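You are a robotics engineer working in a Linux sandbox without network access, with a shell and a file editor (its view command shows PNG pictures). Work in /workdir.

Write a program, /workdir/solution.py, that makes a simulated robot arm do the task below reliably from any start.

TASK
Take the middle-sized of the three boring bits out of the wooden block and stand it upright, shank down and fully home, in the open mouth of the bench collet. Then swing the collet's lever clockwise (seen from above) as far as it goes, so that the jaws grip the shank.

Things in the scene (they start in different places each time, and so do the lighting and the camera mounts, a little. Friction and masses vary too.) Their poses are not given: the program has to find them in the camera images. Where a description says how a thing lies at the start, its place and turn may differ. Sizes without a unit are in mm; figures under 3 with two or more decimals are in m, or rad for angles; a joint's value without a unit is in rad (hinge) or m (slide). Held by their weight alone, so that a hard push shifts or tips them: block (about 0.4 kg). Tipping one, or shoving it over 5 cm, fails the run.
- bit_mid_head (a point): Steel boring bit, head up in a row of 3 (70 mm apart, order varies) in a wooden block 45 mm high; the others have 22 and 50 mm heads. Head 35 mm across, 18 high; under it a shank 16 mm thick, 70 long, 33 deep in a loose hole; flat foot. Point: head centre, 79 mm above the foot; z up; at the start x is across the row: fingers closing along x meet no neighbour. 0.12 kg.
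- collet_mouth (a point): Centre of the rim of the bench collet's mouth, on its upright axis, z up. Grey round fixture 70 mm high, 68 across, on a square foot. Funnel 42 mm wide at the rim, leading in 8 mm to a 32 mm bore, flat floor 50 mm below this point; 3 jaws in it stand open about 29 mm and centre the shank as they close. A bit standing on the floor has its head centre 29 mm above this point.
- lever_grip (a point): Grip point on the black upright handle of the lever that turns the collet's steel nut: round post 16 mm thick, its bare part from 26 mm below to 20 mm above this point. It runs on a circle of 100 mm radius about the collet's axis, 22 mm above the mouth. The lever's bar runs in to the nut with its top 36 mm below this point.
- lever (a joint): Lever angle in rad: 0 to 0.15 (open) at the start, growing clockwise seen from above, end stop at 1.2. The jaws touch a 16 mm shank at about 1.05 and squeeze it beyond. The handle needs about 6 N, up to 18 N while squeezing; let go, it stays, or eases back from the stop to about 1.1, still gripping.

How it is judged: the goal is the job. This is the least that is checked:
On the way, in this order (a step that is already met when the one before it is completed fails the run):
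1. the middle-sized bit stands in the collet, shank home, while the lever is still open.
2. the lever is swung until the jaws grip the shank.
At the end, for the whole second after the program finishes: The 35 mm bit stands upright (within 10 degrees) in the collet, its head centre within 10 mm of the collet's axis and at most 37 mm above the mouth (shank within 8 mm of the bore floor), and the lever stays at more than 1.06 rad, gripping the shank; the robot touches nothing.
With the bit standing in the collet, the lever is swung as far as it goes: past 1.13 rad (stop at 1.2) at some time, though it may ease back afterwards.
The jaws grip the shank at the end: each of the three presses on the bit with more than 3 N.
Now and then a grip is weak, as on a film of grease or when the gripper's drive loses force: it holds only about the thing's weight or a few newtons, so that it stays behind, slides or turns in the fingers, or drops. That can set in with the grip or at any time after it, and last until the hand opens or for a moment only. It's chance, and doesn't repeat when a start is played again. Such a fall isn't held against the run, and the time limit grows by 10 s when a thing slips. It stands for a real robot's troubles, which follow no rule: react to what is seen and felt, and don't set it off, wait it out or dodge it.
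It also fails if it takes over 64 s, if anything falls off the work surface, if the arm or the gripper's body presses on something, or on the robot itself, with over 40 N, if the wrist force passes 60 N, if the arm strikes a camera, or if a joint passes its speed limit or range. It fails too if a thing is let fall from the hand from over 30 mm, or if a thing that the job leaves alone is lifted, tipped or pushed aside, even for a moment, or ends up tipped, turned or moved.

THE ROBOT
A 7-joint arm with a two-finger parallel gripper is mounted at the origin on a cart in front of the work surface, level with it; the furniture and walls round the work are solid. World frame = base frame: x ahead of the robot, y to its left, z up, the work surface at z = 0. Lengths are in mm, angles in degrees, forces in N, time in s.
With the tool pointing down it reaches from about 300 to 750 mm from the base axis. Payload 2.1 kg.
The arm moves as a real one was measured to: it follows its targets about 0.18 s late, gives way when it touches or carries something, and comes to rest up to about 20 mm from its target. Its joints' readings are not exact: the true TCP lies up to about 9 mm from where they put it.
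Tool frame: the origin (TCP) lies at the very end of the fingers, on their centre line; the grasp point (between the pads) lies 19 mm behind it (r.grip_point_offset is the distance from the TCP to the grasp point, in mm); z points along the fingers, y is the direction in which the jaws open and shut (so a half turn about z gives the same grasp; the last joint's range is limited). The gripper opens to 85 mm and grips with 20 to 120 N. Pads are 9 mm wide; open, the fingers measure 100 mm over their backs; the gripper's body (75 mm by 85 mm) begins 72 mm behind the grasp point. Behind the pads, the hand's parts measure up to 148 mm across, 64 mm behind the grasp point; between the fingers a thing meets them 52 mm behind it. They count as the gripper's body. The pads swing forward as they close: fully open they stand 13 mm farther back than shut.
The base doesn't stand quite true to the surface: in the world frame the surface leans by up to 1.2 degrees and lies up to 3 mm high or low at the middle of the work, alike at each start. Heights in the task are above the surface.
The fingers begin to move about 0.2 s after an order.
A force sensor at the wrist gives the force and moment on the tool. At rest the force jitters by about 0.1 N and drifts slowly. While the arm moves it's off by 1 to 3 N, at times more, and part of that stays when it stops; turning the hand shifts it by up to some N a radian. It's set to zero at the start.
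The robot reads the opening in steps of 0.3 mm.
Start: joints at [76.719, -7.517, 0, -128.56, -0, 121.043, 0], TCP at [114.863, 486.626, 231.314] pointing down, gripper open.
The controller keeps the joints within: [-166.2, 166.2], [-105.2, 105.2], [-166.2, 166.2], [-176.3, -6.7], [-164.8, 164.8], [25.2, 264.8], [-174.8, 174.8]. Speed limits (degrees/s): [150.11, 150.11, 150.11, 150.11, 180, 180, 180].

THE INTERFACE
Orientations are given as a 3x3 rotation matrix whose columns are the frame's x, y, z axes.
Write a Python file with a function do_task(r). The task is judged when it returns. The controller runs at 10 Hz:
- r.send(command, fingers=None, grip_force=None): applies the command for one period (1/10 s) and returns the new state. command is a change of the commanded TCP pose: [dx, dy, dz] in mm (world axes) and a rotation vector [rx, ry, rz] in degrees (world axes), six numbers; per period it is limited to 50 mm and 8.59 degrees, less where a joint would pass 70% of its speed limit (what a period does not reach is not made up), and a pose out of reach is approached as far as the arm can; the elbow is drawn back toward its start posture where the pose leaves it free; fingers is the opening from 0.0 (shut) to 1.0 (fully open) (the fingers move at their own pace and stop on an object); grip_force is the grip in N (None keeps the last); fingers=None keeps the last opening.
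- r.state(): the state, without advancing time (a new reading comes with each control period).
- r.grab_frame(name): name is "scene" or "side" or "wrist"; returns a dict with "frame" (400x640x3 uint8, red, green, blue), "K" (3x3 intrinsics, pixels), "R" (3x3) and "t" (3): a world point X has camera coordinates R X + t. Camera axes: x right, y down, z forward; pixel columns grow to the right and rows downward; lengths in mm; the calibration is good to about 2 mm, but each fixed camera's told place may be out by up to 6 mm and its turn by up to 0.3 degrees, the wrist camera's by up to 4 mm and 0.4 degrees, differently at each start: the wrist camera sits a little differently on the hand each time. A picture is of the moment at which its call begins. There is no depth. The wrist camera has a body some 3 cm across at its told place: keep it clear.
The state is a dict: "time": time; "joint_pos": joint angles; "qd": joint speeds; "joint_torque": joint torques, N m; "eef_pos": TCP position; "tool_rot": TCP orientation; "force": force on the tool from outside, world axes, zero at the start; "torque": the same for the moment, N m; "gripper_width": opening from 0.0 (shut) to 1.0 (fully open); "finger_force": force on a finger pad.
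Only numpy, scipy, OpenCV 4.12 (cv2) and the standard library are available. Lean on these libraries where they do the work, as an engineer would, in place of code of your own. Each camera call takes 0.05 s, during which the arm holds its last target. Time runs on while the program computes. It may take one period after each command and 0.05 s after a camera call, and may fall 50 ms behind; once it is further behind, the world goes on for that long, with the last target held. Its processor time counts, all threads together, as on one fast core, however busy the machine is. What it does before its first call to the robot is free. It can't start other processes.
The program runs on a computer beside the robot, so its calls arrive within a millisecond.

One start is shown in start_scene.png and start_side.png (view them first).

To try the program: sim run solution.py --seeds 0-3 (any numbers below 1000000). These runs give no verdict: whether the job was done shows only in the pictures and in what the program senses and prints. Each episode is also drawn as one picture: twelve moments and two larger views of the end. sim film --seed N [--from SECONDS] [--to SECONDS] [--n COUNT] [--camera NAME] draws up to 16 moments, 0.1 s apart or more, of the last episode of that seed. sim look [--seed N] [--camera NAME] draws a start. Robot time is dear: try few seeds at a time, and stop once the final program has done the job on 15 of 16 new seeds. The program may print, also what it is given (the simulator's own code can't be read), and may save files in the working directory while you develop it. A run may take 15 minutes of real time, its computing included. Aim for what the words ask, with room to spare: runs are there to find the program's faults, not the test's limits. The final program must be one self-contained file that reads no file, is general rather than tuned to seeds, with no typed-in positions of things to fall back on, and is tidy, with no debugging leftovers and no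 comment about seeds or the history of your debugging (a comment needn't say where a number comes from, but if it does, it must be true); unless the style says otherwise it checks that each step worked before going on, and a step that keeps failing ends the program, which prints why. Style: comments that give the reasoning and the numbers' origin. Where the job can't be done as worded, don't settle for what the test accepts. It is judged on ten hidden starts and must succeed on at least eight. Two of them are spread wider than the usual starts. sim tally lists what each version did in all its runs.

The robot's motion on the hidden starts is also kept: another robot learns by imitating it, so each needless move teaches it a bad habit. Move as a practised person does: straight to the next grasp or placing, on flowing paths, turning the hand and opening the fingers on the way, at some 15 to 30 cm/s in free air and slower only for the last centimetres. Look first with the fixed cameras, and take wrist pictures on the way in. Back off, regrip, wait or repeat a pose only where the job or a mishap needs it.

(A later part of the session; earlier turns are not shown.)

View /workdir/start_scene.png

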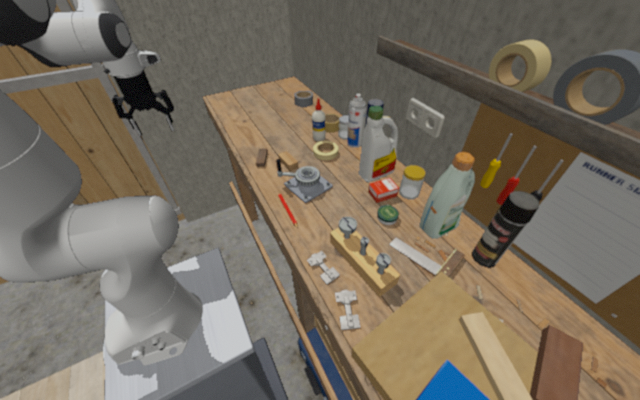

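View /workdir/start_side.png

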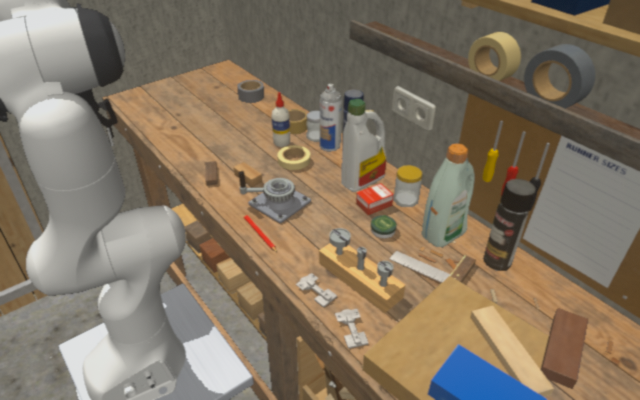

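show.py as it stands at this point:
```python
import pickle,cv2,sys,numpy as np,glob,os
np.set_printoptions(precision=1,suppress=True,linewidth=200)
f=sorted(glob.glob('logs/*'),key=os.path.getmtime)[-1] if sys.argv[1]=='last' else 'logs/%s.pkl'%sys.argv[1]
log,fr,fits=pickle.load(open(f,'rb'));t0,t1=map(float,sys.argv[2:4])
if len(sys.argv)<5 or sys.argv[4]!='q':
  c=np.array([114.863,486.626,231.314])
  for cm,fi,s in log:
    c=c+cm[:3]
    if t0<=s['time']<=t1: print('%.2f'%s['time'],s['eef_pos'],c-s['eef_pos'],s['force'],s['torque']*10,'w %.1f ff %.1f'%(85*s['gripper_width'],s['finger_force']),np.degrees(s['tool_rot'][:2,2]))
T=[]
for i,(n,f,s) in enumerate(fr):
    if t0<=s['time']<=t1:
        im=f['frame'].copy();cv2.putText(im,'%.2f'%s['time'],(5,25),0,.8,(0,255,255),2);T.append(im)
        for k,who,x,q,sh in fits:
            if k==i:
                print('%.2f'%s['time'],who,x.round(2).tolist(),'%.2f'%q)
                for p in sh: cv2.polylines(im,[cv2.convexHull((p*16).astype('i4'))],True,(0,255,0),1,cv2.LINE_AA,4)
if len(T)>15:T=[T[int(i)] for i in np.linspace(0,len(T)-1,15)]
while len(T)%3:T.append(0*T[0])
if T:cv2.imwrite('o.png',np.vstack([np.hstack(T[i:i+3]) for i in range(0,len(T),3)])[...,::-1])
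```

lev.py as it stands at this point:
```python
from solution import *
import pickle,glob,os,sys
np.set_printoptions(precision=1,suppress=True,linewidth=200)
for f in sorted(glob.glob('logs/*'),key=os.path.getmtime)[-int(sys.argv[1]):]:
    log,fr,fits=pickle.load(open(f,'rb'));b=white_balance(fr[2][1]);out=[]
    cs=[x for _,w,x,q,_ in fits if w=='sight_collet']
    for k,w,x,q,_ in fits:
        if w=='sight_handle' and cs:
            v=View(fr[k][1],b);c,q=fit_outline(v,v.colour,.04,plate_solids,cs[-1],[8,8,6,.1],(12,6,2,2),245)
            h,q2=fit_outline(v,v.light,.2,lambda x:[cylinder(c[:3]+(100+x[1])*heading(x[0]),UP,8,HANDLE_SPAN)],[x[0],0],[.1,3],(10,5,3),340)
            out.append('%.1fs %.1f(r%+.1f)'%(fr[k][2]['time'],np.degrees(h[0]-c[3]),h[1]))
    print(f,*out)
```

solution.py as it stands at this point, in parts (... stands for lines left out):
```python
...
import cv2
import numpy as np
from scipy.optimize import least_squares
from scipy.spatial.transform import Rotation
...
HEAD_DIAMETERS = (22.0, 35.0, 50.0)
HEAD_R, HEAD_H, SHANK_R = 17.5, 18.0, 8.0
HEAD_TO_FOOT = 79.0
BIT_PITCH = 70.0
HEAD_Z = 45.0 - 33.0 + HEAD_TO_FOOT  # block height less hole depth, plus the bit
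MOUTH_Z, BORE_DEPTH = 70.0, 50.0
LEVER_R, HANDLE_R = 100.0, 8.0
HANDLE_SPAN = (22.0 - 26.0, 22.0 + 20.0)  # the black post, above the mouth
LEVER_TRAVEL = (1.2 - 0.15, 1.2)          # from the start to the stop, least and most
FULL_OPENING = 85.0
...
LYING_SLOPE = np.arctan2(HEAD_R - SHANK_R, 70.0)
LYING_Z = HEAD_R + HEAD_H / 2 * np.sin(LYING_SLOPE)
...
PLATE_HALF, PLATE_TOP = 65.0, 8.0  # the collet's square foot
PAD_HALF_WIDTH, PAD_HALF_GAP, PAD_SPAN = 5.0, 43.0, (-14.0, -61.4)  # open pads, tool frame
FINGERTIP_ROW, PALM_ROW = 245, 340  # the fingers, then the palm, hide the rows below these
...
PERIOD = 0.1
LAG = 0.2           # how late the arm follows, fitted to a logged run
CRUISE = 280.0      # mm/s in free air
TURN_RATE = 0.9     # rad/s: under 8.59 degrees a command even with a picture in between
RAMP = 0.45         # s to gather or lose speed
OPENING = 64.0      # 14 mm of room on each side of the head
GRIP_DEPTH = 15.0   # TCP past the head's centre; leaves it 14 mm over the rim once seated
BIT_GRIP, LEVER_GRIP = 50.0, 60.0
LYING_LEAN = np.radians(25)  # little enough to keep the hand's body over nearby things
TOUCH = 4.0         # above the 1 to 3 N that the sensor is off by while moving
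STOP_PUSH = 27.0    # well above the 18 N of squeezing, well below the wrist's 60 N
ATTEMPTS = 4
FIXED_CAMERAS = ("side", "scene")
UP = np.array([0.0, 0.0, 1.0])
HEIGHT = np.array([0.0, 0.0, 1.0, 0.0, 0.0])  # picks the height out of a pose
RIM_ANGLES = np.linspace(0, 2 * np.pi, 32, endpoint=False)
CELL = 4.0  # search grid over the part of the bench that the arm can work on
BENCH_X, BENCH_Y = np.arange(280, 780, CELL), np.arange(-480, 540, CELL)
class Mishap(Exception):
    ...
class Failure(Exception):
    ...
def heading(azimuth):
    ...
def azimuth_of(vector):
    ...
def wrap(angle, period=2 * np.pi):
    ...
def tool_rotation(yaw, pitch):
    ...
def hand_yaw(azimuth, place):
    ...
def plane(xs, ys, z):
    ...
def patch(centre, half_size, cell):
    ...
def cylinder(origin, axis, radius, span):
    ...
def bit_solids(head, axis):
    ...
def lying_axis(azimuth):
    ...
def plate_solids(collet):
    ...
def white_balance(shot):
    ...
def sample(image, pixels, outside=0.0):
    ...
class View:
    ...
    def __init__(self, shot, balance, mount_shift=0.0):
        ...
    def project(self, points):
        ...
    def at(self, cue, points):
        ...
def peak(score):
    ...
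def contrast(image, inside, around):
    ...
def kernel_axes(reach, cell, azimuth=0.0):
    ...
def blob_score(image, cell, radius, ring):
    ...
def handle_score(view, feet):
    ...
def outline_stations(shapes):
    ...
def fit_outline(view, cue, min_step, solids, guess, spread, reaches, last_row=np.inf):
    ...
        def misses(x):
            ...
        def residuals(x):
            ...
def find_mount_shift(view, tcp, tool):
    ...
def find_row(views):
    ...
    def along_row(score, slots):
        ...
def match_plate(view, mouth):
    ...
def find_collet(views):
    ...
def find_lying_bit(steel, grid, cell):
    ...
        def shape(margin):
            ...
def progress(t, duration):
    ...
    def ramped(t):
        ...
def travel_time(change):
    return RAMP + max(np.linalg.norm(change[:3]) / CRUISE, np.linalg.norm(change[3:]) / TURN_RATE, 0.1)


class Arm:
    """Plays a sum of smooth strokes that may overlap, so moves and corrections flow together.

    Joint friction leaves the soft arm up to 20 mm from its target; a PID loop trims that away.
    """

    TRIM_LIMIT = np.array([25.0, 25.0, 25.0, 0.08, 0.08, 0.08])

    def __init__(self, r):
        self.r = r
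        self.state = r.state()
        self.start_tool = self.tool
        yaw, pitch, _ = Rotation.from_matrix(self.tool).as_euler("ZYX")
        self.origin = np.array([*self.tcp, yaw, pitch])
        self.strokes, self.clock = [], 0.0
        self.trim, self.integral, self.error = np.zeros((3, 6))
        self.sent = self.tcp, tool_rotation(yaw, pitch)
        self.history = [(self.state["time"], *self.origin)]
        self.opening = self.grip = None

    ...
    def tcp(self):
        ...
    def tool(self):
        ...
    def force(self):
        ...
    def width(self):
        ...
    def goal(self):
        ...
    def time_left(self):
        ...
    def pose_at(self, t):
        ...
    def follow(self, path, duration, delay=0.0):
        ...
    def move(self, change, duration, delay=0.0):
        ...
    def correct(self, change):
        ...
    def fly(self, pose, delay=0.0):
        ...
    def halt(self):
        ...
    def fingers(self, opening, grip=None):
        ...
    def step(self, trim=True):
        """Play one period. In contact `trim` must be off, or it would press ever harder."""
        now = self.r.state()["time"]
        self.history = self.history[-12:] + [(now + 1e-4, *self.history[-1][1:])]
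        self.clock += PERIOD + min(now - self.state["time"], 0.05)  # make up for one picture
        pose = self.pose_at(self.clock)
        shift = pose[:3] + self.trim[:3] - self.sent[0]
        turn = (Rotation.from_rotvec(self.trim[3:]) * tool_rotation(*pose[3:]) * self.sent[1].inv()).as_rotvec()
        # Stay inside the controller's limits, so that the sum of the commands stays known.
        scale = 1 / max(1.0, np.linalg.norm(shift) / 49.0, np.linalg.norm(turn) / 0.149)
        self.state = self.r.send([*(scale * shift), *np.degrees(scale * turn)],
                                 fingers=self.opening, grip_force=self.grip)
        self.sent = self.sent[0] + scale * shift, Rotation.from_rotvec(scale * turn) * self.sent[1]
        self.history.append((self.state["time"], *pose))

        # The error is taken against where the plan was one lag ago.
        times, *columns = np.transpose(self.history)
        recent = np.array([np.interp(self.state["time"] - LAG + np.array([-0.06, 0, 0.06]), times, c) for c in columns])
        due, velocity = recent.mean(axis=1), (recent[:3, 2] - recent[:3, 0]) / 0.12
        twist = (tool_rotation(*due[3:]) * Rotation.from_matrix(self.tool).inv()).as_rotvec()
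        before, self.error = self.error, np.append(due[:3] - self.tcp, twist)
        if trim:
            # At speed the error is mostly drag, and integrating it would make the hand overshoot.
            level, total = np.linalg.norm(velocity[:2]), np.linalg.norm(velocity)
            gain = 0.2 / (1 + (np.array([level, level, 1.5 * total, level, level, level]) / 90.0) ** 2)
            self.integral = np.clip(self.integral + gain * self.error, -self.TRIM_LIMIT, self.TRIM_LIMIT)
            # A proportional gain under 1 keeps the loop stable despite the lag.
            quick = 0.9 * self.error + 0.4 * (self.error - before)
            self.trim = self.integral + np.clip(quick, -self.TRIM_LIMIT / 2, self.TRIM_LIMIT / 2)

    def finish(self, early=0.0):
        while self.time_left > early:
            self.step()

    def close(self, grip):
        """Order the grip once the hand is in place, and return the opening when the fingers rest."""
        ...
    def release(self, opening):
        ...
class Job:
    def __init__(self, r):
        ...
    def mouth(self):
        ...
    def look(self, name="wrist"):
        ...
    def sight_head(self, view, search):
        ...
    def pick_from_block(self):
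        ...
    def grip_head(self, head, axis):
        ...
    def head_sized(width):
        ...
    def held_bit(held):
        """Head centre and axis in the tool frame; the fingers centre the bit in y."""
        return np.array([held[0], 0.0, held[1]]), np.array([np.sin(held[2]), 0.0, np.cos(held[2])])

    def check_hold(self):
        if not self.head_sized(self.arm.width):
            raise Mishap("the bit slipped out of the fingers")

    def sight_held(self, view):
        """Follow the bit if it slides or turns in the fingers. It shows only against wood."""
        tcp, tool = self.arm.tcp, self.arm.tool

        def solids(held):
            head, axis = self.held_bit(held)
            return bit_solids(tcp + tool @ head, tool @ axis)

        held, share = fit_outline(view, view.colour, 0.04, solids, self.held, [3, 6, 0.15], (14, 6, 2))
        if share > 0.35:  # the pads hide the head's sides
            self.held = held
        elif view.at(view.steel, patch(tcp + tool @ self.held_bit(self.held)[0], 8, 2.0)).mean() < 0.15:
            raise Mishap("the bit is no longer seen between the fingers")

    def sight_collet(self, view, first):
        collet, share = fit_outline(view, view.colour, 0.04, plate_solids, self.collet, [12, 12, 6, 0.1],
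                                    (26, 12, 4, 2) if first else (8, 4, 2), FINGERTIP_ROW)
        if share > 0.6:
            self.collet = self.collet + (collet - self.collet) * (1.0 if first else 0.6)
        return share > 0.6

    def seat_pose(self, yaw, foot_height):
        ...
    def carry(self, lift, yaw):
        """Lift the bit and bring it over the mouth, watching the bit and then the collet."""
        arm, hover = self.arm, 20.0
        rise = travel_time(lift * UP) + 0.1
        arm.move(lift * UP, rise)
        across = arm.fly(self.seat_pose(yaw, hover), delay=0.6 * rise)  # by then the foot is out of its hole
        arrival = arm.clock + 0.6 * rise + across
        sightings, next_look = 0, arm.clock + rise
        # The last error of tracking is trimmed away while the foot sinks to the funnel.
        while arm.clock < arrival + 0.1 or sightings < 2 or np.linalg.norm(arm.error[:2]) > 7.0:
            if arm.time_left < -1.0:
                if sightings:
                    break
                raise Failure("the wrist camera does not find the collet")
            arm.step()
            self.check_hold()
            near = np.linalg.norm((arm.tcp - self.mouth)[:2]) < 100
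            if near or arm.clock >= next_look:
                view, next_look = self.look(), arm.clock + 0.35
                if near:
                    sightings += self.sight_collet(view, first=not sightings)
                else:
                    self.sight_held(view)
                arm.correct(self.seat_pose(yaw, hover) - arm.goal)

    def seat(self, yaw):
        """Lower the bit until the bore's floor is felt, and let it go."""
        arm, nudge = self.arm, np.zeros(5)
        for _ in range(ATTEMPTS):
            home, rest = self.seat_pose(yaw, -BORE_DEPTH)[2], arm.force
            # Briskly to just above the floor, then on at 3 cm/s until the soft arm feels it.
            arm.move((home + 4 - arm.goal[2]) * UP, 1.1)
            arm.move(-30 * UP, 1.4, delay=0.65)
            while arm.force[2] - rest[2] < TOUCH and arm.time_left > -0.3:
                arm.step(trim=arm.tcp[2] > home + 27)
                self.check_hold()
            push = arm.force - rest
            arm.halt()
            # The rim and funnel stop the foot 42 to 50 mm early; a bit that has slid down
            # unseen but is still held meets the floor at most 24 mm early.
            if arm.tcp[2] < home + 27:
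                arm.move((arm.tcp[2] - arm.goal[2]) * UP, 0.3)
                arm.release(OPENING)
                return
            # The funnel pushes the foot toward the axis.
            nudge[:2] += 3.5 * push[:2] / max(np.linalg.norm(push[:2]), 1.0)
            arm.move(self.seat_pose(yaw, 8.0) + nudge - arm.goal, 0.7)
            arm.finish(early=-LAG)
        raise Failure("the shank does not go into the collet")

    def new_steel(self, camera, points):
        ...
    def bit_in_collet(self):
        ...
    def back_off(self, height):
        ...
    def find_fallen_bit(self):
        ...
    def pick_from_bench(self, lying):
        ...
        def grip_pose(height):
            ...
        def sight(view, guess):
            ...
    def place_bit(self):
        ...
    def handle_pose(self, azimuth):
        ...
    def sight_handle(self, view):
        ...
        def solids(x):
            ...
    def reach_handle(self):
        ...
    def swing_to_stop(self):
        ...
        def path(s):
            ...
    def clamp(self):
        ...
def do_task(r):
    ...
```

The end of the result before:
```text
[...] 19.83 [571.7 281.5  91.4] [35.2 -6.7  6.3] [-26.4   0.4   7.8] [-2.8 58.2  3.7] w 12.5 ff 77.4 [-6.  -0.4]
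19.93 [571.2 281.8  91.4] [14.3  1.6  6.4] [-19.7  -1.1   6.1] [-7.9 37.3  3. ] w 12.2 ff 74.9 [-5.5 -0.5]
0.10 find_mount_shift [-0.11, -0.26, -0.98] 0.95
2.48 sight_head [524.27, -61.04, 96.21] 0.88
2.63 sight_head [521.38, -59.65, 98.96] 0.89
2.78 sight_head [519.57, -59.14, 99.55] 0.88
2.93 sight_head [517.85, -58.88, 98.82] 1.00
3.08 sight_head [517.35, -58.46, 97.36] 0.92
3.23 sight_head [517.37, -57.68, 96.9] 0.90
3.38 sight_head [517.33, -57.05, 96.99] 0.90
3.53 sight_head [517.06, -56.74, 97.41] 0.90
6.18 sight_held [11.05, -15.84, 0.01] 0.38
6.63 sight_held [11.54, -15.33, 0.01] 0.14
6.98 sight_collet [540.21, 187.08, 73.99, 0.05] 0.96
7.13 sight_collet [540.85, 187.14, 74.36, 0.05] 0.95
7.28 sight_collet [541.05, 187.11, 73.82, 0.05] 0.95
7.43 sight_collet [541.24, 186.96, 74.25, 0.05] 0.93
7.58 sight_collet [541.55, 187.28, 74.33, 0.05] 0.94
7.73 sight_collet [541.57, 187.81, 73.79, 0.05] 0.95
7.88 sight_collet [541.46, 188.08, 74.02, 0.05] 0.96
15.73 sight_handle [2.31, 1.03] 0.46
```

```bash
cd /workdir; python3 - <<'E'
s=open('solution.py').read()
def rep(a,b):
    global s
    assert s.count(a)==1,a
    s=s.replace(a,b)
rep("""a PID loop trims that away.
""","""a PI loop trims that away in
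    position and yaw. The tilt (about a degree) is left alone: trimming it frees the sticky
    wrist joints at odd moments, which throws the TCP sideways.
""")
rep("np.zeros((3, 6))","np.zeros((3, 4))")
rep("    TRIM_LIMIT = np.array([25.0, 25.0, 25.0, 0.08, 0.08, 0.08])","    TRIM_LIMIT = np.array([25.0, 25.0, 25.0, 0.08])")
rep("(Rotation.from_rotvec(self.trim[3:]) * tool_rotation(*pose[3:]) * self.sent[1].inv())","(tool_rotation(pose[3] + self.trim[3], pose[4]) * self.sent[1].inv())")
a=s.index("        before, self.error = ");b=s.index("    def finish")
s=s[:a]+'''        self.error = np.append(due[:3] - self.tcp, twist[2])
        if trim:
            # At speed the error is mostly drag, and integrating it would make the hand overshoot.
            level, total = np.linalg.norm(velocity[:2]), np.linalg.norm(velocity)
            gain = 0.18 / (1 + (np.array([level, level, 1.5 * total, level]) / 70.0) ** 2)
            self.integral = np.clip(self.integral + gain * self.error, -self.TRIM_LIMIT, self.TRIM_LIMIT)
            # The arm rings at about 1.4 Hz with a proportional gain near 1; this is a quarter of that.
            self.trim = self.integral + 0.25 * self.error

'''+s[b:]
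a=s.index("            while arm.force[2] - rest[2] < TOUCH");b=s.index("                arm.move((arm.tcp[2] - arm.goal[2])")
s=s[:a]+'''            touches, deep = 0, False
            while touches < (1 if deep else 3) and arm.time_left > -0.3:  # the funnel gets time to guide
                arm.step(trim=not deep and not touches)
                self.check_hold()
                push = arm.force - rest
                touches = touches + 1 if push[2] > TOUCH else 0
                # The rim and funnel stop the foot 42 to 50 mm early; a bit that has slid down
                # unseen but is still held meets the floor at most 24 mm early.
                deep = arm.tcp[2] < home + 27
            arm.halt()
            if deep:
'''+s[b:]
open('solution.py','w').write(s)
E
cat >> trace.txt <<'E'
E
cat > crit.py <<'E'
import pickle,glob,os,sys,numpy as np
np.set_printoptions(precision=1,suppress=True,linewidth=200)
for f in sorted(glob.glob('logs/*'),key=os.path.getmtime)[-int(sys.argv[1]):]:
    log,fr,fits=pickle.load(open(f,'rb'));c=[x for _,w,x,q,_ in fits if w=='sight_collet'];h=[x for _,w,x,q,_ in fits if w=='sight_held' and q>.35]
    if not c: continue
    c=c[-1];h=h[-1] if h else [2,-15,0];out=[];fm=0
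    ft=np.array([h[0]+79*np.sin(h[2]),0,h[1]+79*np.cos(h[2])])
    L=[(s['eef_pos']+s['tool_rot']@ft-c[:3],s) for _,fi,s in log if fi==0 and 25<85*s['gripper_width']<40]
    L=[(p,s) for p,s in L if np.hypot(*p[:2])<25]
    for z in (20,8,-3,-12,-30):
        k=[p for p,s in L if p[2]<z]
        if k: out.append(k[0][:2])
    F=np.array([s['force'] for p,s in L if -40<p[2]<10])
    print(f,*out,'dF',np.ptp(F,axis=0) if len(F) else '')
E
cat solution.py trace.txt > dev.py; sim run dev.py --seeds 3;sim run dev.py --seeds 6; python3 crit.py 6;  python3 show.py last 2.5 12 | cut -c1-150
```

```text
seed 3: ran (16.14 s, 0.14 s of it while the program computed)
  peaks (forces smoothed over 0.04 s; joint_speed as a share of its limit): {'wrist_N': 32.82, 'joint_speed': 0.34}
  printed:
    4.59 grip_head  held [ -2.16 -18.63  -0.  ] head [517.22 -57.01  97.06] err [ 0.  -2.3  3.6]
    7.44 carry   err [2.8 3.7 0.5]
    8.99 seat  below home 1.7 held [  0.62 -19.08  -0.01] err [-2.5 -0.7 -4.4]
    10.24 reach_handle  lever change -0.098 err [ 0.3 -0.7  0.2]
    10.24 bit_in_collet True  err [ 0.3 -0.7  0.2]
    13.89 swing_to_stop  travel 1.068 end-plate 69.0 err [ 5.5 -2.   0.9]
    Done: the bit stands in the collet and the lever has been swung to its stop.
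    log 3382_2988 ff [0, 51, 3, 61]
       sight_head [0.87, 0.89, 0.9, 0.96, 0.92, 0.9, 0.91, 0.9]
       sight_held [0.52, 0.22]
       sight_collet [0.96, 0.94, 0.85, 0.7, 0.72, 0.73, 0.74, 0.79]
       sight_handle [0.64, 0.67]
       sight []
seed 3 drawn, picture: /workdir/pics/film_34_3.png
1 run
seed 6: ran (16.64 s, 0.14 s of it while the program computed)
  peaks (forces smoothed over 0.04 s; joint_speed as a share of its limit): {'wrist_N': 32.51, 'joint_speed': 0.35}
  printed:
    4.89 grip_head  held [ -1.67 -19.25  -0.01] head [ 541.8  -145.42   97.68] err [-0.7 -1.8  4.2]
    7.69 carry   err [6.3 2.8 2.7]
    9.44 seat  below home 2.3 held [  0.14 -19.96  -0.04] err [-2.2 -0.7 -8.5]
    10.74 reach_handle  lever change -0.070 err [ 0.8  0.5 -0.3]
    10.74 bit_in_collet True  err [ 0.8  0.5 -0.3]
    14.39 swing_to_stop  travel 1.039 end-plate 69.2 err [ 6.2 -1.2  0.4]
    Done: the bit stands in the collet and the lever has been swung to its stop.
    log 3263_3137 ff [51, 61]
       sight_head [0.87, 1.0, 1.0, 0.99, 0.9, 0.9, 0.92]
       sight_held [0.55, 0.57, 0.08]
       sight_collet [0.99, 0.97, 0.92, 0.92, 0.95, 0.95]
       sight_handle [0.52, 0.67]
       sight []
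seed 6 drawn, picture: /workdir/pics/film_35_6.png
1 run
logs/3330_2973.pkl [-9.2 -7. ] [5. 3.] [5.5 3.1] [5.  2.7] [3.9 2.1] dF [1.4 1.2 1.4]
logs/3284_3382.pkl [-3.6  3.7] [0.1 4.2] [0. 4.] [0. 4.] [-1.   3.3] dF [1.5 1.6 2.4]
logs/3199_3161.pkl [-7.  -3.4] [0.7 0. ] [1.4 0.5] [1.4 0.4] [1.1 0.1] dF [1.4 1.9 0.8]
logs/3443_3143.pkl [-12.1  -5.3] [4.1 2.5] [5.5 3.2] [5.4 3.2] [4.9 2.7] dF [1.  0.9 0.7]
logs/3382_2988.pkl [-9.4 -6.5] [ 0.2 -1. ] [ 1.7 -0.4] [ 2.4 -0.2] [ 2.1 -0.2] dF [1.3 1.6 1. ]
logs/3263_3137.pkl [-7.8 -4.4] [-0.3 -1. ] [ 1.2 -0. ] [1.8 0.5] [1.5 0.7] dF [0.7 0.8 0.8]
2.59 [416.7  43.1 230.4] [ 41.9 -44.   -0.1] [0.3 0.1 1.2] [-0.7  0.2 -0. ] w 71.6 ff 0.0 [0.  1.2]
2.69 [433.1  19.3 229.3] [ 41.5 -42.7  -3.3] [-0.8  0.6  0.4] [-0.9  0.3 -0.1] w 63.9 ff 0.0 [0.1 0.9]
2.79 [449.   -2.7 227.1] [ 41.8 -43.4  -9.8] [-0.2 -0.5  1.3] [-0.8  0.3 -0. ] w 63.9 ff 0.0 [0.1 0.9]
2.94 [471.4 -33.7 219.4] [ 43.7 -47.  -21.5] [-1.2 -1.5 -1. ] [-1.5  0.4 -0.1] w 63.9 ff 0.0 [0.1 1.1]
3.09 [492.9 -61.  205.2] [ 43.8 -56.1 -26.9] [0.6 1.8 1.1] [-1.   0.4 -0.1] w 63.9 ff 0.0 [0.2 1.6]
3.24 [514.5 -94.3 186.2] [ 31.6 -51.  -24.6] [0.1 0.1 1.5] [-1.4 -0.  -0.1] w 63.9 ff 0.0 [0.2 1.8]
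3.39 [ 529.7 -128.8  166.1] [ 17.7 -21.5 -19.2] [ 0.7 -0.8  0.3] [-1.8 -0.3 -0.1] w 63.9 ff 0.0 [-0.2  1.1]
3.54 [ 535.3 -148.4  147.5] [ 10.8  -0.3 -13.8] [-0.4 -2.  -1.3] [-1.7  0.  -0.1] w 63.9 ff 0.0 [-0.7  0.2]
3.69 [ 537.3 -149.8  133.4] [  8.9   3.1 -17.1] [-1.2 -0.  -0. ] [-0.7  0.4 -0.1] w 63.9 ff 0.0 [-1.1 -0.2]
3.84 [ 541.  -145.6  121.7] [  5.3  -0.2 -23.3] [-0.4 -0.3 -0.1] [-0.1  0.1 -0.1] w 63.9 ff 0.0 [-1.  -0.2]
3.99 [ 542.7 -143.6  106.1] [  2.6  -2.9 -18.5] [-0.7  0.7  0.4] [-0.2  0.2 -0.2] w 63.9 ff 0.0 [-0.9 -0.2]
4.09 [ 542.2 -144.1   95.1] [ 2.4 -3.  -9.8] [-0.5 -0.5 -0.5] [-0.1  0.1 -0.1] w 63.9 ff 0.0 [-1.  -0.3]
4.19 [ 541.1 -145.4   86.1] [ 3.5 -1.7 -0.8] [ 0.4  1.  -0.4] [-0.2  0.3 -0. ] w 63.9 ff 0.0 [-1.2 -0.4]
4.29 [ 540.6 -146.    81.3] [ 4.4 -0.7  4.5] [-0.4  0.3 -0.1] [-0.5  0.2 -0.1] w 63.9 ff 0.0 [-1.3 -0.4]
4.39 [ 540.9 -145.7   79.9] [ 4.5 -0.7  6.7] [-0.7  0.5 -0.2] [-0.4  0.2 -0.1] w 63.9 ff 0.0 [-1.2 -0.1]
4.49 [ 541.2 -145.1   78.7] [ 4.2 -1.4  8.7] [-0.1 -0.2 -0.2] [-0.5  0.2 -0.1] w 63.9 ff 0.0 [-1.2  0.1]
4.59 [ 541.6 -144.1   77.6] [ 3.8 -2.6 10.8] [-0.5 -0.3  0.2] [-0.5  0.1 -0.1] w 50.7 ff 0.0 [-1.1  0.3]
4.69 [ 541.7 -143.5   77. ] [ 3.7 -3.1 11.3] [-0.6  0.1  0.3] [-0.5  0.2 -0.1] w 35.8 ff 0.0 [-1.1  0.5]
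4.79 [ 542.7 -143.5   78.6] [ 2.7 -3.2  9.7] [-0.2 -0.  -0.1] [-0.6 -0.1 -0.2] w 32.7 ff 51.4 [-0.9  0.5]
4.89 [ 542.5 -143.7   78.4] [ 3.  -3.   9.9] [-0.2  0.3 -0.9] [-0.6  0.4 -0.1] w 32.7 ff 51.4 [-0.9  0.6]
4.99 [ 541.9 -143.8   77.4] [ 3.6 -2.9 11.8] [-0.8  0.3  1.3] [ 0.2  0.3 -0.2] w 32.7 ff 51.8 [-1.1  0.7]
5.09 [ 541.9 -143.8   77.7] [ 3.4 -3.4 18.5] [-0.9  0.1 -1. ] [-0.5  0.4 -0.1] w 32.7 ff 51.5 [-1.   0.7]
5.19 [ 542.2 -144.4   79. ] [ 3.  -3.2 31.1] [-0.8  0.3 -1.8] [-0.6  0.4 -0.1] w 32.7 ff 51.5 [-1.   0.7]
5.29 [ 543.8 -145.7   84.2] [ 1.3 -1.9 46.1] [-0.9  0.9 -1.9] [ 1.7  2.6 -0.1] w 32.7 ff 51.4 [-0.6  0.4]
5.39 [ 543.9 -145.6   95.5] [ 0.5 -1.7 57.4] [-0.2 -0.  -2.7] [ 0.3  1.7 -0. ] w 32.7 ff 51.4 [-0.6  0.4]
5.49 [ 544.5 -144.8  114.5] [-0.5 -2.3 59.9] [ 0.6 -0.8 -0.8] [-0.6  0.7 -0.1] w 32.7 ff 51.4 [-0.6  0.5]
5.59 [ 545.7 -144.3  138.6] [-2.8 -0.4 51.4] [0.5 0.2 0.4] [-0.6  0.2 -0. ] w 32.7 ff 51.5 [-0.4  0.6]
5.69 [ 546.  -143.2  162.5] [-5.4  8.7 34.9] [-1.4  0.8  1.6] [-1.1  0.2 -0.1] w 32.7 ff 51.5 [-0.1  0.8]
5.79 [ 544.9 -139.2  180.6] [-7.5 24.  18. ] [-1.9 -1.4  1. ] [-1.8  0.4 -0.2] w 32.7 ff 51.5 [0.2 1. ]
5.89 [ 544.1 -129.   190.9] [-10.1  39.8   6.9] [ 0.1 -2.   0. ] [-2.4  0.6 -0.2] w 32.7 ff 51.5 [0.3 1.1]
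6.04 [543.  -99.8 192.7] [-14.2  52.3   4.4] [-0.5 -0.3 -0.4] [-1.3  0.3 -0.1] w 32.7 ff 51.5 [0.  1.2]
6.14 [539.8 -74.4 189.5] [-14.8  54.5   7.5] [-0.9 -0.2 -0.6] [-2.4  0.2 -0.2] w 32.7 ff 51.5 [-0.5  1.4]
6.24 [535.5 -42.2 186.8] [-13.7  48.7  10.8] [-1.5  1.4  1.4] [-0.8  0.2 -0. ] w 32.7 ff 51.4 [-1.1  1.7]
6.34 [531.  -10.5 186. ] [-12.5  44.6  12.2] [-2.7  2.6 -0.6] [-0.5  0.3 -0.2] w 32.7 ff 51.4 [-1.4  1.8]
6.49 [525.   30.  187.5] [-11.4  45.3  10.8] [-2.7  2.4 -0.9] [-0.2  0.5 -0.1] w 32.7 ff 51.4 [-1.6  1.9]
6.59 [521.4  53.1 188.7] [-11.   49.8   9.3] [-3.5 -2.  -1.8] [-2.1  0.3 -0.2] w 32.7 ff 51.4 [-1.6  1.9]
6.69 [517.6  80.9 189.3] [-10.4  49.5   8.5] [-1.8  0.8 -0.3] [-1.3 -0.4 -0.2] w 32.7 ff 51.4 [-1.6  1.8]
6.79 [512.1 110.3 189.3] [-8.4 48.8  8.4] [-2.1 -0.1  1.4] [-0.9  0.1 -0.1] w 32.7 ff 51.4 [-1.7  1.7]
6.94 [501.6 150.9 189.3] [-2.5 48.9  4.2] [-3.3  2.3  1.1] [-0.1  0.4 -0.1] w 32.7 ff 51.4 [-1.9  1.6]
7.09 [491.8 185.  188.7] [ 5.5 38.6 -7.9] [-5.1  1.3  0.1] [-0.5  0.8 -0.1] w 32.7 ff 51.4 [-2.   1.5]
7.24 [486.1 213.7 182.4] [ 12.1   9.3 -15.8] [-5.5  1.8 -1.2] [ 0.6  0.9 -0. ] w 32.7 ff 51.4 [-2.   1.5]
7.39 [486.  224.2 168.1] [13.1 -1.4 -9.4] [-4.8  1.7 -0.1] [-0.3  0.7  0. ] w 32.7 ff 51.4 [-2.2  1.5]
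7.54 [488.8 223.5 154.7] [12.1  0.2  3.8] [-4.  -0.4 -1.7] [-1.4  0.  -0. ] w 32.7 ff 51.4 [-2.5  1.5]
7.69 [489.9 222.7 148.9] [11.6  1.7 10.4] [-4.3  0.2 -1.1] [-1.3  0.2  0.1] w 32.7 ff 51.4 [-2.7  1.4]
7.84 [491.6 223.4 150.2] [10.8  2.   8.9] [-4.6 -0.  -0.4] [-1.3  0.4  0.1] w 32.7 ff 51.4 [-2.5  1.5]
7.94 [493.  224.  151.5] [9.9 1.9 3.3] [-4.3 -0.3 -0.1] [-1.3  0.2  0.1] w 32.7 ff 51.4 [-2.4  1.6]
8.04 [493.2 224.1 151.5] [10.   2.2 -4.6] [-4.6 -0.4 -0.1] [-1.3  0.6  0. ] w 32.7 ff 51.4 [-2.4  1.6]
8.14 [493.6 224.3 148.9] [ 10.1   2.4 -12.5] [-5.1 -0.6  0.3] [-1.4  0.7  0. ] w 32.7 ff 51.4 [-2.4  1.6]
8.24 [495.2 225.  142.8] [  8.9   2.1 -17.2] [-4.1  0.2 -0.6] [-1.2  0.5  0.1] w 32.7 ff 51.4 [-2.4  1.6]
8.34 [497.1 225.9 133.2] [  6.9   1.3 -18.3] [-5.  -0.3  0.2] [-1.2  0.4  0.1] w 32.7 ff 51.4 [-2.4  1.7]
8.44 [498.7 226.8 121.6] [  4.7   0.3 -16.7] [-4.4 -0.  -0.6] [-1.3  0.1  0. ] w 32.7 ff 51.4 [-2.5  1.7]
8.54 [499.4 227.4 109.6] [  3.2  -0.5 -12.7] [-4.3  0.2  0.1] [-1.2  0.   0.1] w 32.7 ff 51.4 [-2.6  1.7]
8.64 [499.2 227.5  98.6] [ 2.7 -1.  -7.4] [-4.7 -0.6 -0.4] [-1.2  0.2  0.1] w 32.7 ff 51.4 [-2.7  1.7]
8.74 [498.5 227.4  90.1] [ 2.9 -1.  -2.5] [-4.6  0.5 -0.5] [-1.3  0.1 -0. ] w 32.7 ff 51.4 [-2.8  1.7]
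8.84 [497.9 227.2  84.3] [ 3.5 -0.8  0. ] [-4.4 -0.4 -0.5] [-1.3  0.3  0.1] w 32.7 ff 51.4 [-2.8  1.6]
8.94 [497.6 227.   81. ] [ 3.8 -0.6  0.2] [-4.6 -0.4 -1.2] [-1.2  0.2  0.2] w 32.7 ff 51.4 [-2.8  1.6]
9.04 [497.9 227.1  79.6] [ 3.6 -0.7 -1.5] [-4.2 -0.1  2.2] [-1.2  1.6  0.1] w 32.7 ff 51.6 [-2.7  1.6]
9.14 [498.3 227.3  79.6] [ 3.1 -0.9 -4.7] [-5.2 -0.4  3.7] [-1.8  3.4  0.2] w 32.7 ff 51.7 [-2.6  1.7]
9.24 [498.6 227.4  79.6] [ 2.8 -1.  -2.3] [-5.5 -0.7  4.5] [-2.   4.4  0.1] w 32.7 ff 51.9 [-2.5  1.7]
9.34 [498.8 227.5  79.6] [ 2.7 -1.1  5.1] [-5.1 -0.7  3.7] [-1.8  3.8 -0. ] w 32.7 ff 51.9 [-2.5  1.7]
9.44 [498.7 227.3  79.4] [ 2.7 -1.   7.7] [-4.  -0.3  0.8] [-1.1  0.4 -0.1] w 46.2 ff 0.0 [-2.5  1.7]
9.54 [498.8 227.2  79.4] [ 2.2 -0.3  8.2] [-4.4 -0.4  0.5] [-1.3  0.5 -0.1] w 61.1 ff 0.0 [-2.5  1.6]
9.64 [498.7 227.3  79.4] [-1.   3.2  9.6] [-4.5 -0.6  0.2] [-1.4  0.5 -0.1] w 63.9 ff 0.0 [-2.5  1.6]
9.74 [498.1 228.7  79.4] [-7.5  9.8 14.2] [-4.5 -1.   0.7] [-1.7  0.4 -0. ] w 63.9 ff 0.0 [-2.5  1.6]
9.84 [496.4 233.3  80.4] [-16.4  17.2  16.2] [-4.3 -0.9  0.5] [-1.8  0.1  0.1] w 63.9 ff 0.0 [-2.4  1.6]
9.94 [492.3 242.5  83. ] [-24.4  21.5  14.6] [-4.5 -0.6  0.3] [-1.7 -0.1  0. ] w 63.9 ff 0.0 [-2.2  1.7]
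10.04 [483.4 255.9  85.8] [-27.8  21.6  12. ] [-4.  -0.5  0.9] [-1.3 -0.   0.1] w 63.9 ff 0.0 [-2.1  1.6]
10.14 [470.3 271.3  88. ] [-25.1  17.9   9.7] [-3.2 -0.2  1.6] [-1.   0.4 -0. ] w 63.9 ff 0.0 [-2.1  1.5]
10.29 [450.1 291.7  89.6] [-13.3   7.3   7.8] [-5.   0.2  0.5] [-0.1  1.4  0. ] w 63.9 ff 0.0 [-2.1  0.9]
10.44 [438.4 302.7  89.9] [-0.5 -1.2  7.2] [-5.3  0.6 -0.4] [-0.2  1.4  0. ] w 63.9 ff 0.0 [-1.9  0.5]
10.54 [435.7 305.4  89.7] [ 5.3 -2.1  7.3] [-4.4  0.8 -0.2] [-0.4  0.9  0. ] w 63.9 ff 0.0 [-1.8  0.5]
10.64 [435.8 305.8  89.8] [ 6.1 -1.3  7.2] [-4.9 -1.1  0.7] [-0.9  0.7 -0. ] w 63.9 ff 0.0 [-1.8  0.5]
10.74 [436.3 305.7  89.9] [ 5.6 -0.9  7.1] [-4.5 -0.3 -0.2] [-0.8  0.6 -0. ] w 63.9 ff 0.0 [-1.7  0.5]
10.89 [436.8 305.4  89.9] [5.6 0.  7. ] [-4.4 -0.1  0.5] [-0.8  0.8 -0. ] w 63.9 ff 0.0 [-1.7  0.5]
10.99 [437.  305.2  89.9] [6.1 0.9 6.9] [-4.6 -0.   0.4] [-0.9  0.7 -0. ] w 63.9 ff 0.0 [-1.7  0.5]
11.09 [437.  305.3  89.9] [6.3 1.3 6.9] [-4.6  0.1  0.3] [-0.9  0.7 -0.1] w 50.7 ff 0.0 [-1.6  0.5]
11.19 [436.9 305.6  89.9] [6.4 1.1 6.9] [-4.3 -0.3  0.1] [-0.8  0.7 -0.1] w 35.8 ff 0.0 [-1.6  0.5]
11.29 [436.9 305.8  89.9] [6.5 0.9 6.9] [-4.2 -0.2  0.6] [-0.8  0.6 -0.1] w 20.8 ff 0.0 [-1.6  0.5]
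11.39 [438.3 306.8  90.6] [ 5.  -0.2  6.2] [-6.7 -1.   1.8] [-3.6  8.   0.3] w 12.2 ff 60.7 [-1.3  0.6]
11.49 [438.3 306.8  90.5] [ 5.  -0.2  6.2] [-6.1 -1.2  3. ] [-4.5  7.3  0.2] w 12.2 ff 61.0 [-1.3  0.6]
11.59 [438.3 306.8  90.5] [5.7 0.3 6.2] [-6.4 -1.4  2.8] [-4.7  7.7  0.3] w 12.2 ff 61.1 [-1.3  0.6]
11.69 [438.3 306.8  90.5] [10.1  3.3  6.3] [-6.1 -1.8  3.8] [-4.7  8.5  0.5] w 12.2 ff 61.0 [-1.3  0.6]
11.79 [438.4 306.9  90.6] [20.6  9.5  6.2] [-7.8 -2.5  3.1] [-7.4 12.3  1.9] w 12.2 ff 61.0 [-1.2  0.5]
11.89 [439.6 307.6  90.7] [30.7 13.8  6.1] [-8.2 -2.1 -0.1] [-4.7 10.4  3. ] w 12.2 ff 60.8 [-1.2  0.5]
11.99 [444.5 310.9  90.6] [34.5 12.9  6.1] [-9.1 -2.6  0.2] [-4.2 13.5  2.2] w 12.2 ff 60.7 [-1.2  0.5]
2.94 sight_head [546.63, -149.72, 96.65] 0.87
3.09 sight_head [544.21, -148.38, 99.46] 1.00
3.24 sight_head [542.61, -147.46, 100.51] 1.00
3.39 sight_head [541.75, -146.64, 98.06] 0.99
3.54 sight_head [541.51, -145.92, 97.57] 0.90
3.69 sight_head [541.67, -145.39, 97.32] 0.90
3.84 sight_head [541.83, -145.17, 97.73] 0.92
5.89 sight_held [0.01, -20.24, -0.03] 0.55
6.34 sight_held [0.14, -19.96, -0.04] 0.57
6.79 sight_held [-1.07, -18.8, -0.02] 0.08
6.94 sight_collet [495.9, 224.95, 72.5, -0.06] 0.99
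7.09 sight_collet [496.59, 224.94, 72.03, -0.06] 0.97
7.24 sight_collet [497.09, 225.03, 72.41, -0.06] 0.92
7.39 sight_collet [497.15, 225.58, 72.55, -0.06] 0.92
7.54 sight_collet [496.92, 226.13, 72.63, -0.06] 0.95
7.69 sight_collet [496.84, 226.27, 72.6, -0.06] 0.95
10.29 sight_handle [2.19, 1.98] 0.52
```

```bash
cd /workdir; sed -i 's/^GRIP_DEPTH = 15.0 .*/GRIP_DEPTH = 14.0   # TCP past the head'"'"'s centre; leaves it 15 mm over the rim once seated/' solution.py; cat solution.py trace.txt > dev.py; sim run dev.py --seeds 7-14 | grep -v "sight \[\]\|drawn"; python3 crit.py 8; python3 lev.py 8
```

```text
seed 7: ran (16.05 s, 0.15 s of it while the program computed)
  peaks (forces smoothed over 0.04 s; joint_speed as a share of its limit): {'wrist_N': 30.84, 'joint_speed': 0.38}
  printed:
    4.55 grip_head  held [ -1.2  -17.45  -0.01] head [493.19 -85.64  95.73] err [ 0.  -1.5  3.4]
    7.35 carry   err [4.4 3.4 2.1]
    8.90 seat  below home 1.5 held [  1.18 -15.16  -0.02] err [-2.7 -1.5 -4.6]
    10.15 reach_handle  lever change -0.091 err [ 0.8 -1.1  0.5]
    10.15 bit_in_collet True  err [ 0.8 -1.1  0.5]
    13.80 swing_to_stop  travel 1.143 end-plate 68.7 err [ 5.1 -1.5  0.6]
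    Done: the bit stands in the collet and the lever has been swung to its stop.
    log 3364_2973 ff [0, 50, 15, 4, 57, 3, 60]
       sight_head [1.0, 1.0, 0.99, 0.95, 0.9, 0.91]
       sight_held [0.67, 0.74, 0.52]
       sight_collet [0.84, 0.92, 0.92, 0.94, 0.96, 0.95]
       sight_handle [0.74, 0.69]
seed 8: ran (16.85 s, 0.15 s of it while the program computed)
  peaks (forces smoothed over 0.04 s; joint_speed as a share of its limit): {'wrist_N': 33.01, 'joint_speed': 0.35}
  printed:
    5.00 grip_head  held [ -1.03 -17.94  -0.01] head [ 570.45 -139.46   95.76] err [-0.9 -1.2  3.9]
    8.05 carry   err [6.  2.1 1.7]
    9.70 seat  below home -1.5 held [ -0.26 -21.94  -0.04] err [-2.8 -1.2 -8.9]
    10.95 reach_handle  lever change -0.108 err [ 0.9  2.2 -0.2]
    10.95 bit_in_collet True  err [ 0.9  2.2 -0.2]
    14.60 swing_to_stop  travel 1.081 end-plate 68.5 err [ 5.2 -1.4 -0.1]
    Done: the bit stands in the collet and the lever has been swung to its stop.
    log 3413_3148 ff [51, 3, 60]
       sight_head [0.92, 0.99, 1.0, 0.92, 0.91, 0.9, 0.91]
       sight_held [0.71, 0.76, 0.48]
       sight_collet [0.98, 0.89, 0.89, 0.91, 0.92, 0.92, 0.95]
       sight_handle [0.73, 0.93]
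seed 9: ran (16.26 s, 0.16 s of it while the program computed)
  peaks (forces smoothed over 0.04 s; joint_speed as a share of its limit): {'wrist_N': 34.18, 'joint_speed': 0.42}
  printed:
    4.71 grip_head  held [ -0.65 -18.83  -0.02] head [561.12 -66.7   93.64] err [-0.2 -1.3  4.8]
    6.76 carry   err [ 6.5 -1.8 -5.1]
    8.51 seat  below home 0.8 held [  0.4  -21.08  -0.03] err [-1.2  0.2 -9.5]
    9.76 reach_handle  lever change -0.106 err [ 0.3  2.7 -0.9]
    9.76 bit_in_collet True  err [ 0.3  2.7 -0.9]
    14.01 swing_to_stop  travel 1.114 end-plate 68.9 err [ 4.4 -3.1  0. ]
    Done: the bit stands in the collet and the lever has been swung to its stop.
    log 3414_3047 ff [51, 3, 60]
       sight_head [1.0, 0.98, 0.99, 0.9, 0.91, 0.9]
       sight_held [0.75, 0.33]
       sight_collet [0.85, 0.93, 0.9, 0.9]
       sight_handle [0.85, 0.98]
seed 10: ran (15.56 s, 0.16 s of it while the program computed)
  peaks (forces smoothed over 0.04 s; joint_speed as a share of its limit): {'wrist_N': 34.16, 'joint_speed': 0.34}
  printed:
    4.31 grip_head  held [ -2.24 -17.22  -0.  ] head [522.15  49.85  97.33] err [ 0.3 -2.3  3.2]
    6.66 carry   err [2.8 4.5 1.7]
    8.31 seat  below home -0.4 held [ -0.04 -17.73  -0.01] err [-3.  -1.4 -8.1]
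    9.56 reach_handle  lever change -0.079 err [-0.  -1.4 -0.1]
    9.56 bit_in_collet True  err [-0.  -1.4 -0.1]
    13.31 swing_to_stop  travel 1.153 end-plate 69.4 err [ 6.2 -1.1  0.6]
    Done: the bit stands in the collet and the lever has been swung to its stop.
    log 3255_3087 ff [0, 51, 60]
       sight_head [0.85, 0.9, 1.0, 1.0, 0.93, 0.9, 0.9, 0.9]
       sight_held [0.45]
       sight_collet [0.84, 0.86, 0.91, 0.94, 0.94, 0.93, 0.95]
       sight_handle [0.48, 0.68]
seed 11: ran (16.1 s, 0.15 s of it while the program computed)
  peaks (forces smoothed over 0.04 s; joint_speed as a share of its limit): {'wrist_N': 30.77, 'joint_speed': 0.37}
  printed:
    4.35 grip_head  held [ -1.34 -16.95  -0.01] head [502.94 -18.61  96.63] err [ 0.3 -1.5  2.9]
    6.95 carry   err [2.8 3.1 2.7]
    8.70 seat  below home 1.7 held [  1.54 -17.62  -0.02] err [-2.4  0.1 -8.9]
    10.00 reach_handle  lever change -0.022 err [ 2.2 -1.3 -1.8]
    10.00 bit_in_collet True  err [ 2.2 -1.3 -1.8]
    13.85 swing_to_stop  travel 1.064 end-plate 69.4 err [ 6.3 -2.3  0.2]
    Done: the bit stands in the collet and the lever has been swung to its stop.
    log 3267_3202 ff [0, 50, 0, 58]
       sight_head [0.88, 0.84, 0.67, 0.88, 0.86, 0.89]
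       sight_held [0.53, 0.3]
       sight_collet [0.97, 0.96, 0.94, 0.94, 0.96, 0.96, 0.96]
       sight_handle [0.43, 0.63]
seed 12: ran (15.31 s, 0.16 s of it while the program computed)
  peaks (forces smoothed over 0.04 s; joint_speed as a share of its limit): {'wrist_N': 30.2, 'joint_speed': 0.31}
  printed:
    4.11 grip_head  held [  0.3  -14.15   0.01] head [449.28  48.12  95.32] err [0.7 0.5 0.1]
    6.61 carry   err [3.4 3.8 4.1]
    8.16 seat  below home 0.0 held [  2.35 -14.54  -0.  ] err [-2.2 -1.  -5.6]
    9.41 reach_handle  lever change -0.042 err [ 1.7  1.1 -0. ]
    9.41 bit_in_collet True  err [ 1.7  1.1 -0. ]
    13.06 swing_to_stop  travel 1.071 end-plate 69.6 err [ 6.7 -1.5 -0.7]
    Done: the bit stands in the collet and the lever has been swung to its stop.
    log 3401_3203 ff [1, 50, 60]
       sight_head [0.9, 1.0, 1.0, 1.0, 0.9, 0.91, 0.9]
       sight_held [0.52, 0.29]
       sight_collet [0.9, 0.94, 0.94, 0.94, 0.94, 0.95, 0.96]
       sight_handle [0.6, 0.68]
seed 13: ran (16.23 s, 0.13 s of it while the program computed)
  peaks (forces smoothed over 0.04 s; joint_speed as a share of its limit): {'wrist_N': 32.18, 'joint_speed': 0.35}
  printed:
    4.58 grip_head  held [ -2.18 -18.06  -0.01] head [520.3  -54.42  97.34] err [ 0.1 -2.3  4. ]
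    7.28 carry   err [4.4 4.1 2.8]
    9.03 seat  below home 2.5 held [  1.52 -16.92  -0.03] err [-3.3 -0.8 -8.3]
    10.33 reach_handle  lever change -0.058 err [ 0.2 -2.3  0.4]
    10.33 bit_in_collet True  err [ 0.2 -2.3  0.4]
    13.98 swing_to_stop  travel 1.037 end-plate 69.9 err [ 6.3 -1.9  0.7]
    Done: the bit stands in the collet and the lever has been swung to its stop.
    log 3388_3271 ff [0, 51, 58]
       sight_head [0.9, 0.92, 0.96, 1.0, 0.91, 0.9, 0.9, 0.9]
       sight_held [0.47, 0.35, 0.26]
       sight_collet [0.85, 0.84, 0.77, 0.81, 0.83, 0.85]
       sight_handle [0.63, 0.9]
seed 14: ran (17.51 s, 0.16 s of it while the program computed)
  peaks (forces smoothed over 0.04 s; joint_speed as a share of its limit): {'wrist_N': 31.94, 'joint_speed': 0.4}
  printed:
    4.96 grip_head  held [ -0.34 -19.06  -0.01] head [ 514.6  -203.71   99.7 ] err [-0.6 -0.7  5.1]
    8.01 carry   err [4.6 0.8 0.8]
    9.86 seat  below home 3.1 held [  0.84 -19.34  -0.04] err [ -2.4  -0.8 -10.2]
    11.11 reach_handle  lever change -0.099 err [-0.   2.5 -0.3]
    11.11 bit_in_collet True  err [-0.   2.5 -0.3]
    15.26 swing_to_stop  travel 1.021 end-plate 69.4 err [ 4.6 -0.4 -0.1]
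    Done: the bit stands in the collet and the lever has been swung to its stop.
    log 3510_3008 ff [51, 3, 59]
       sight_head [0.97, 1.0, 1.0, 0.92, 0.91, 0.9]
       sight_held [0.55, 0.46, 0.56]
       sight_collet [0.73, 0.71, 0.7, 0.65, 0.68, 0.67, 0.7]
       sight_handle [0.74, 0.92]
8 run
logs/3255_3087.pkl [-8.  -4.4] [-1.4 -1.5] [ 0.2 -1.1] [ 0.2 -1.1] [ 1.8 -0.3] dF [1.  1.3 0.7]
logs/3364_2973.pkl [-9.1 -4.2] [-1.3 -1.8] [ 0.  -0.8] [ 0.  -0.8] [1.6 0.4] dF [0.6 1.  2.1]
logs/3414_3047.pkl [-8.   1.2] [-2.3  0.4] [-1.2  0. ] [-1.  -0.7] [-1.1 -1.1] dF [0.6 2.3 0.9]
logs/3413_3148.pkl [-11.   -2.8] [-1.6  0.4] [-0.2  1.3] [0.5 1.8] [0.6 1.8] dF [1.  1.5 0.9]
logs/3401_3203.pkl [-6.3 -6.7] [ 1.5 -2. ] [ 2.7 -1.3] [ 2.9 -1.1] [ 2.3 -1.1] dF [2.  0.8 2. ]
logs/3267_3202.pkl [-8.5 -6. ] [ 0.7 -0.9] [ 1.5 -0.5] [ 1.6 -0.6] [ 1.1 -0.9] dF [1.6 1.1 1.5]
logs/3388_3271.pkl [-9.4 -4.9] [-1.  -3.2] [ 0.4 -2.1] [ 0.4 -2.1] [ 1.9 -0.4] dF [0.7 0.6 1.3]
logs/3510_3008.pkl [-9.9 -2.5] [-1.   0.6] [0.6 1.1] [1.3 1.4] [1.  1.3] dF [0.6 0.8 1.1]
logs/3255_3087.pkl 9.1s 137.1(r+0.4) 14.2s 75.1(r-0.2)
logs/3364_2973.pkl 9.7s 135.6(r+0.8) 14.7s 74.9(r+0.1)
logs/3414_3047.pkl 9.3s 134.4(r+0.9) 14.9s 74.0(r+1.5)
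logs/3413_3148.pkl 10.5s 131.5(r+1.8) 15.5s 74.1(r+2.0)
logs/3401_3203.pkl 9.0s 131.6(r+1.0) 14.0s 75.1(r+0.2)
logs/3267_3202.pkl 9.6s 130.8(r+1.3) 14.8s 74.9(r-0.9)
logs/3388_3271.pkl 9.9s 130.5(r-0.8) 14.9s 74.3(r+0.5)
logs/3510_3008.pkl 10.7s 129.1(r-0.0) 16.2s 74.5(r+0.0)
```

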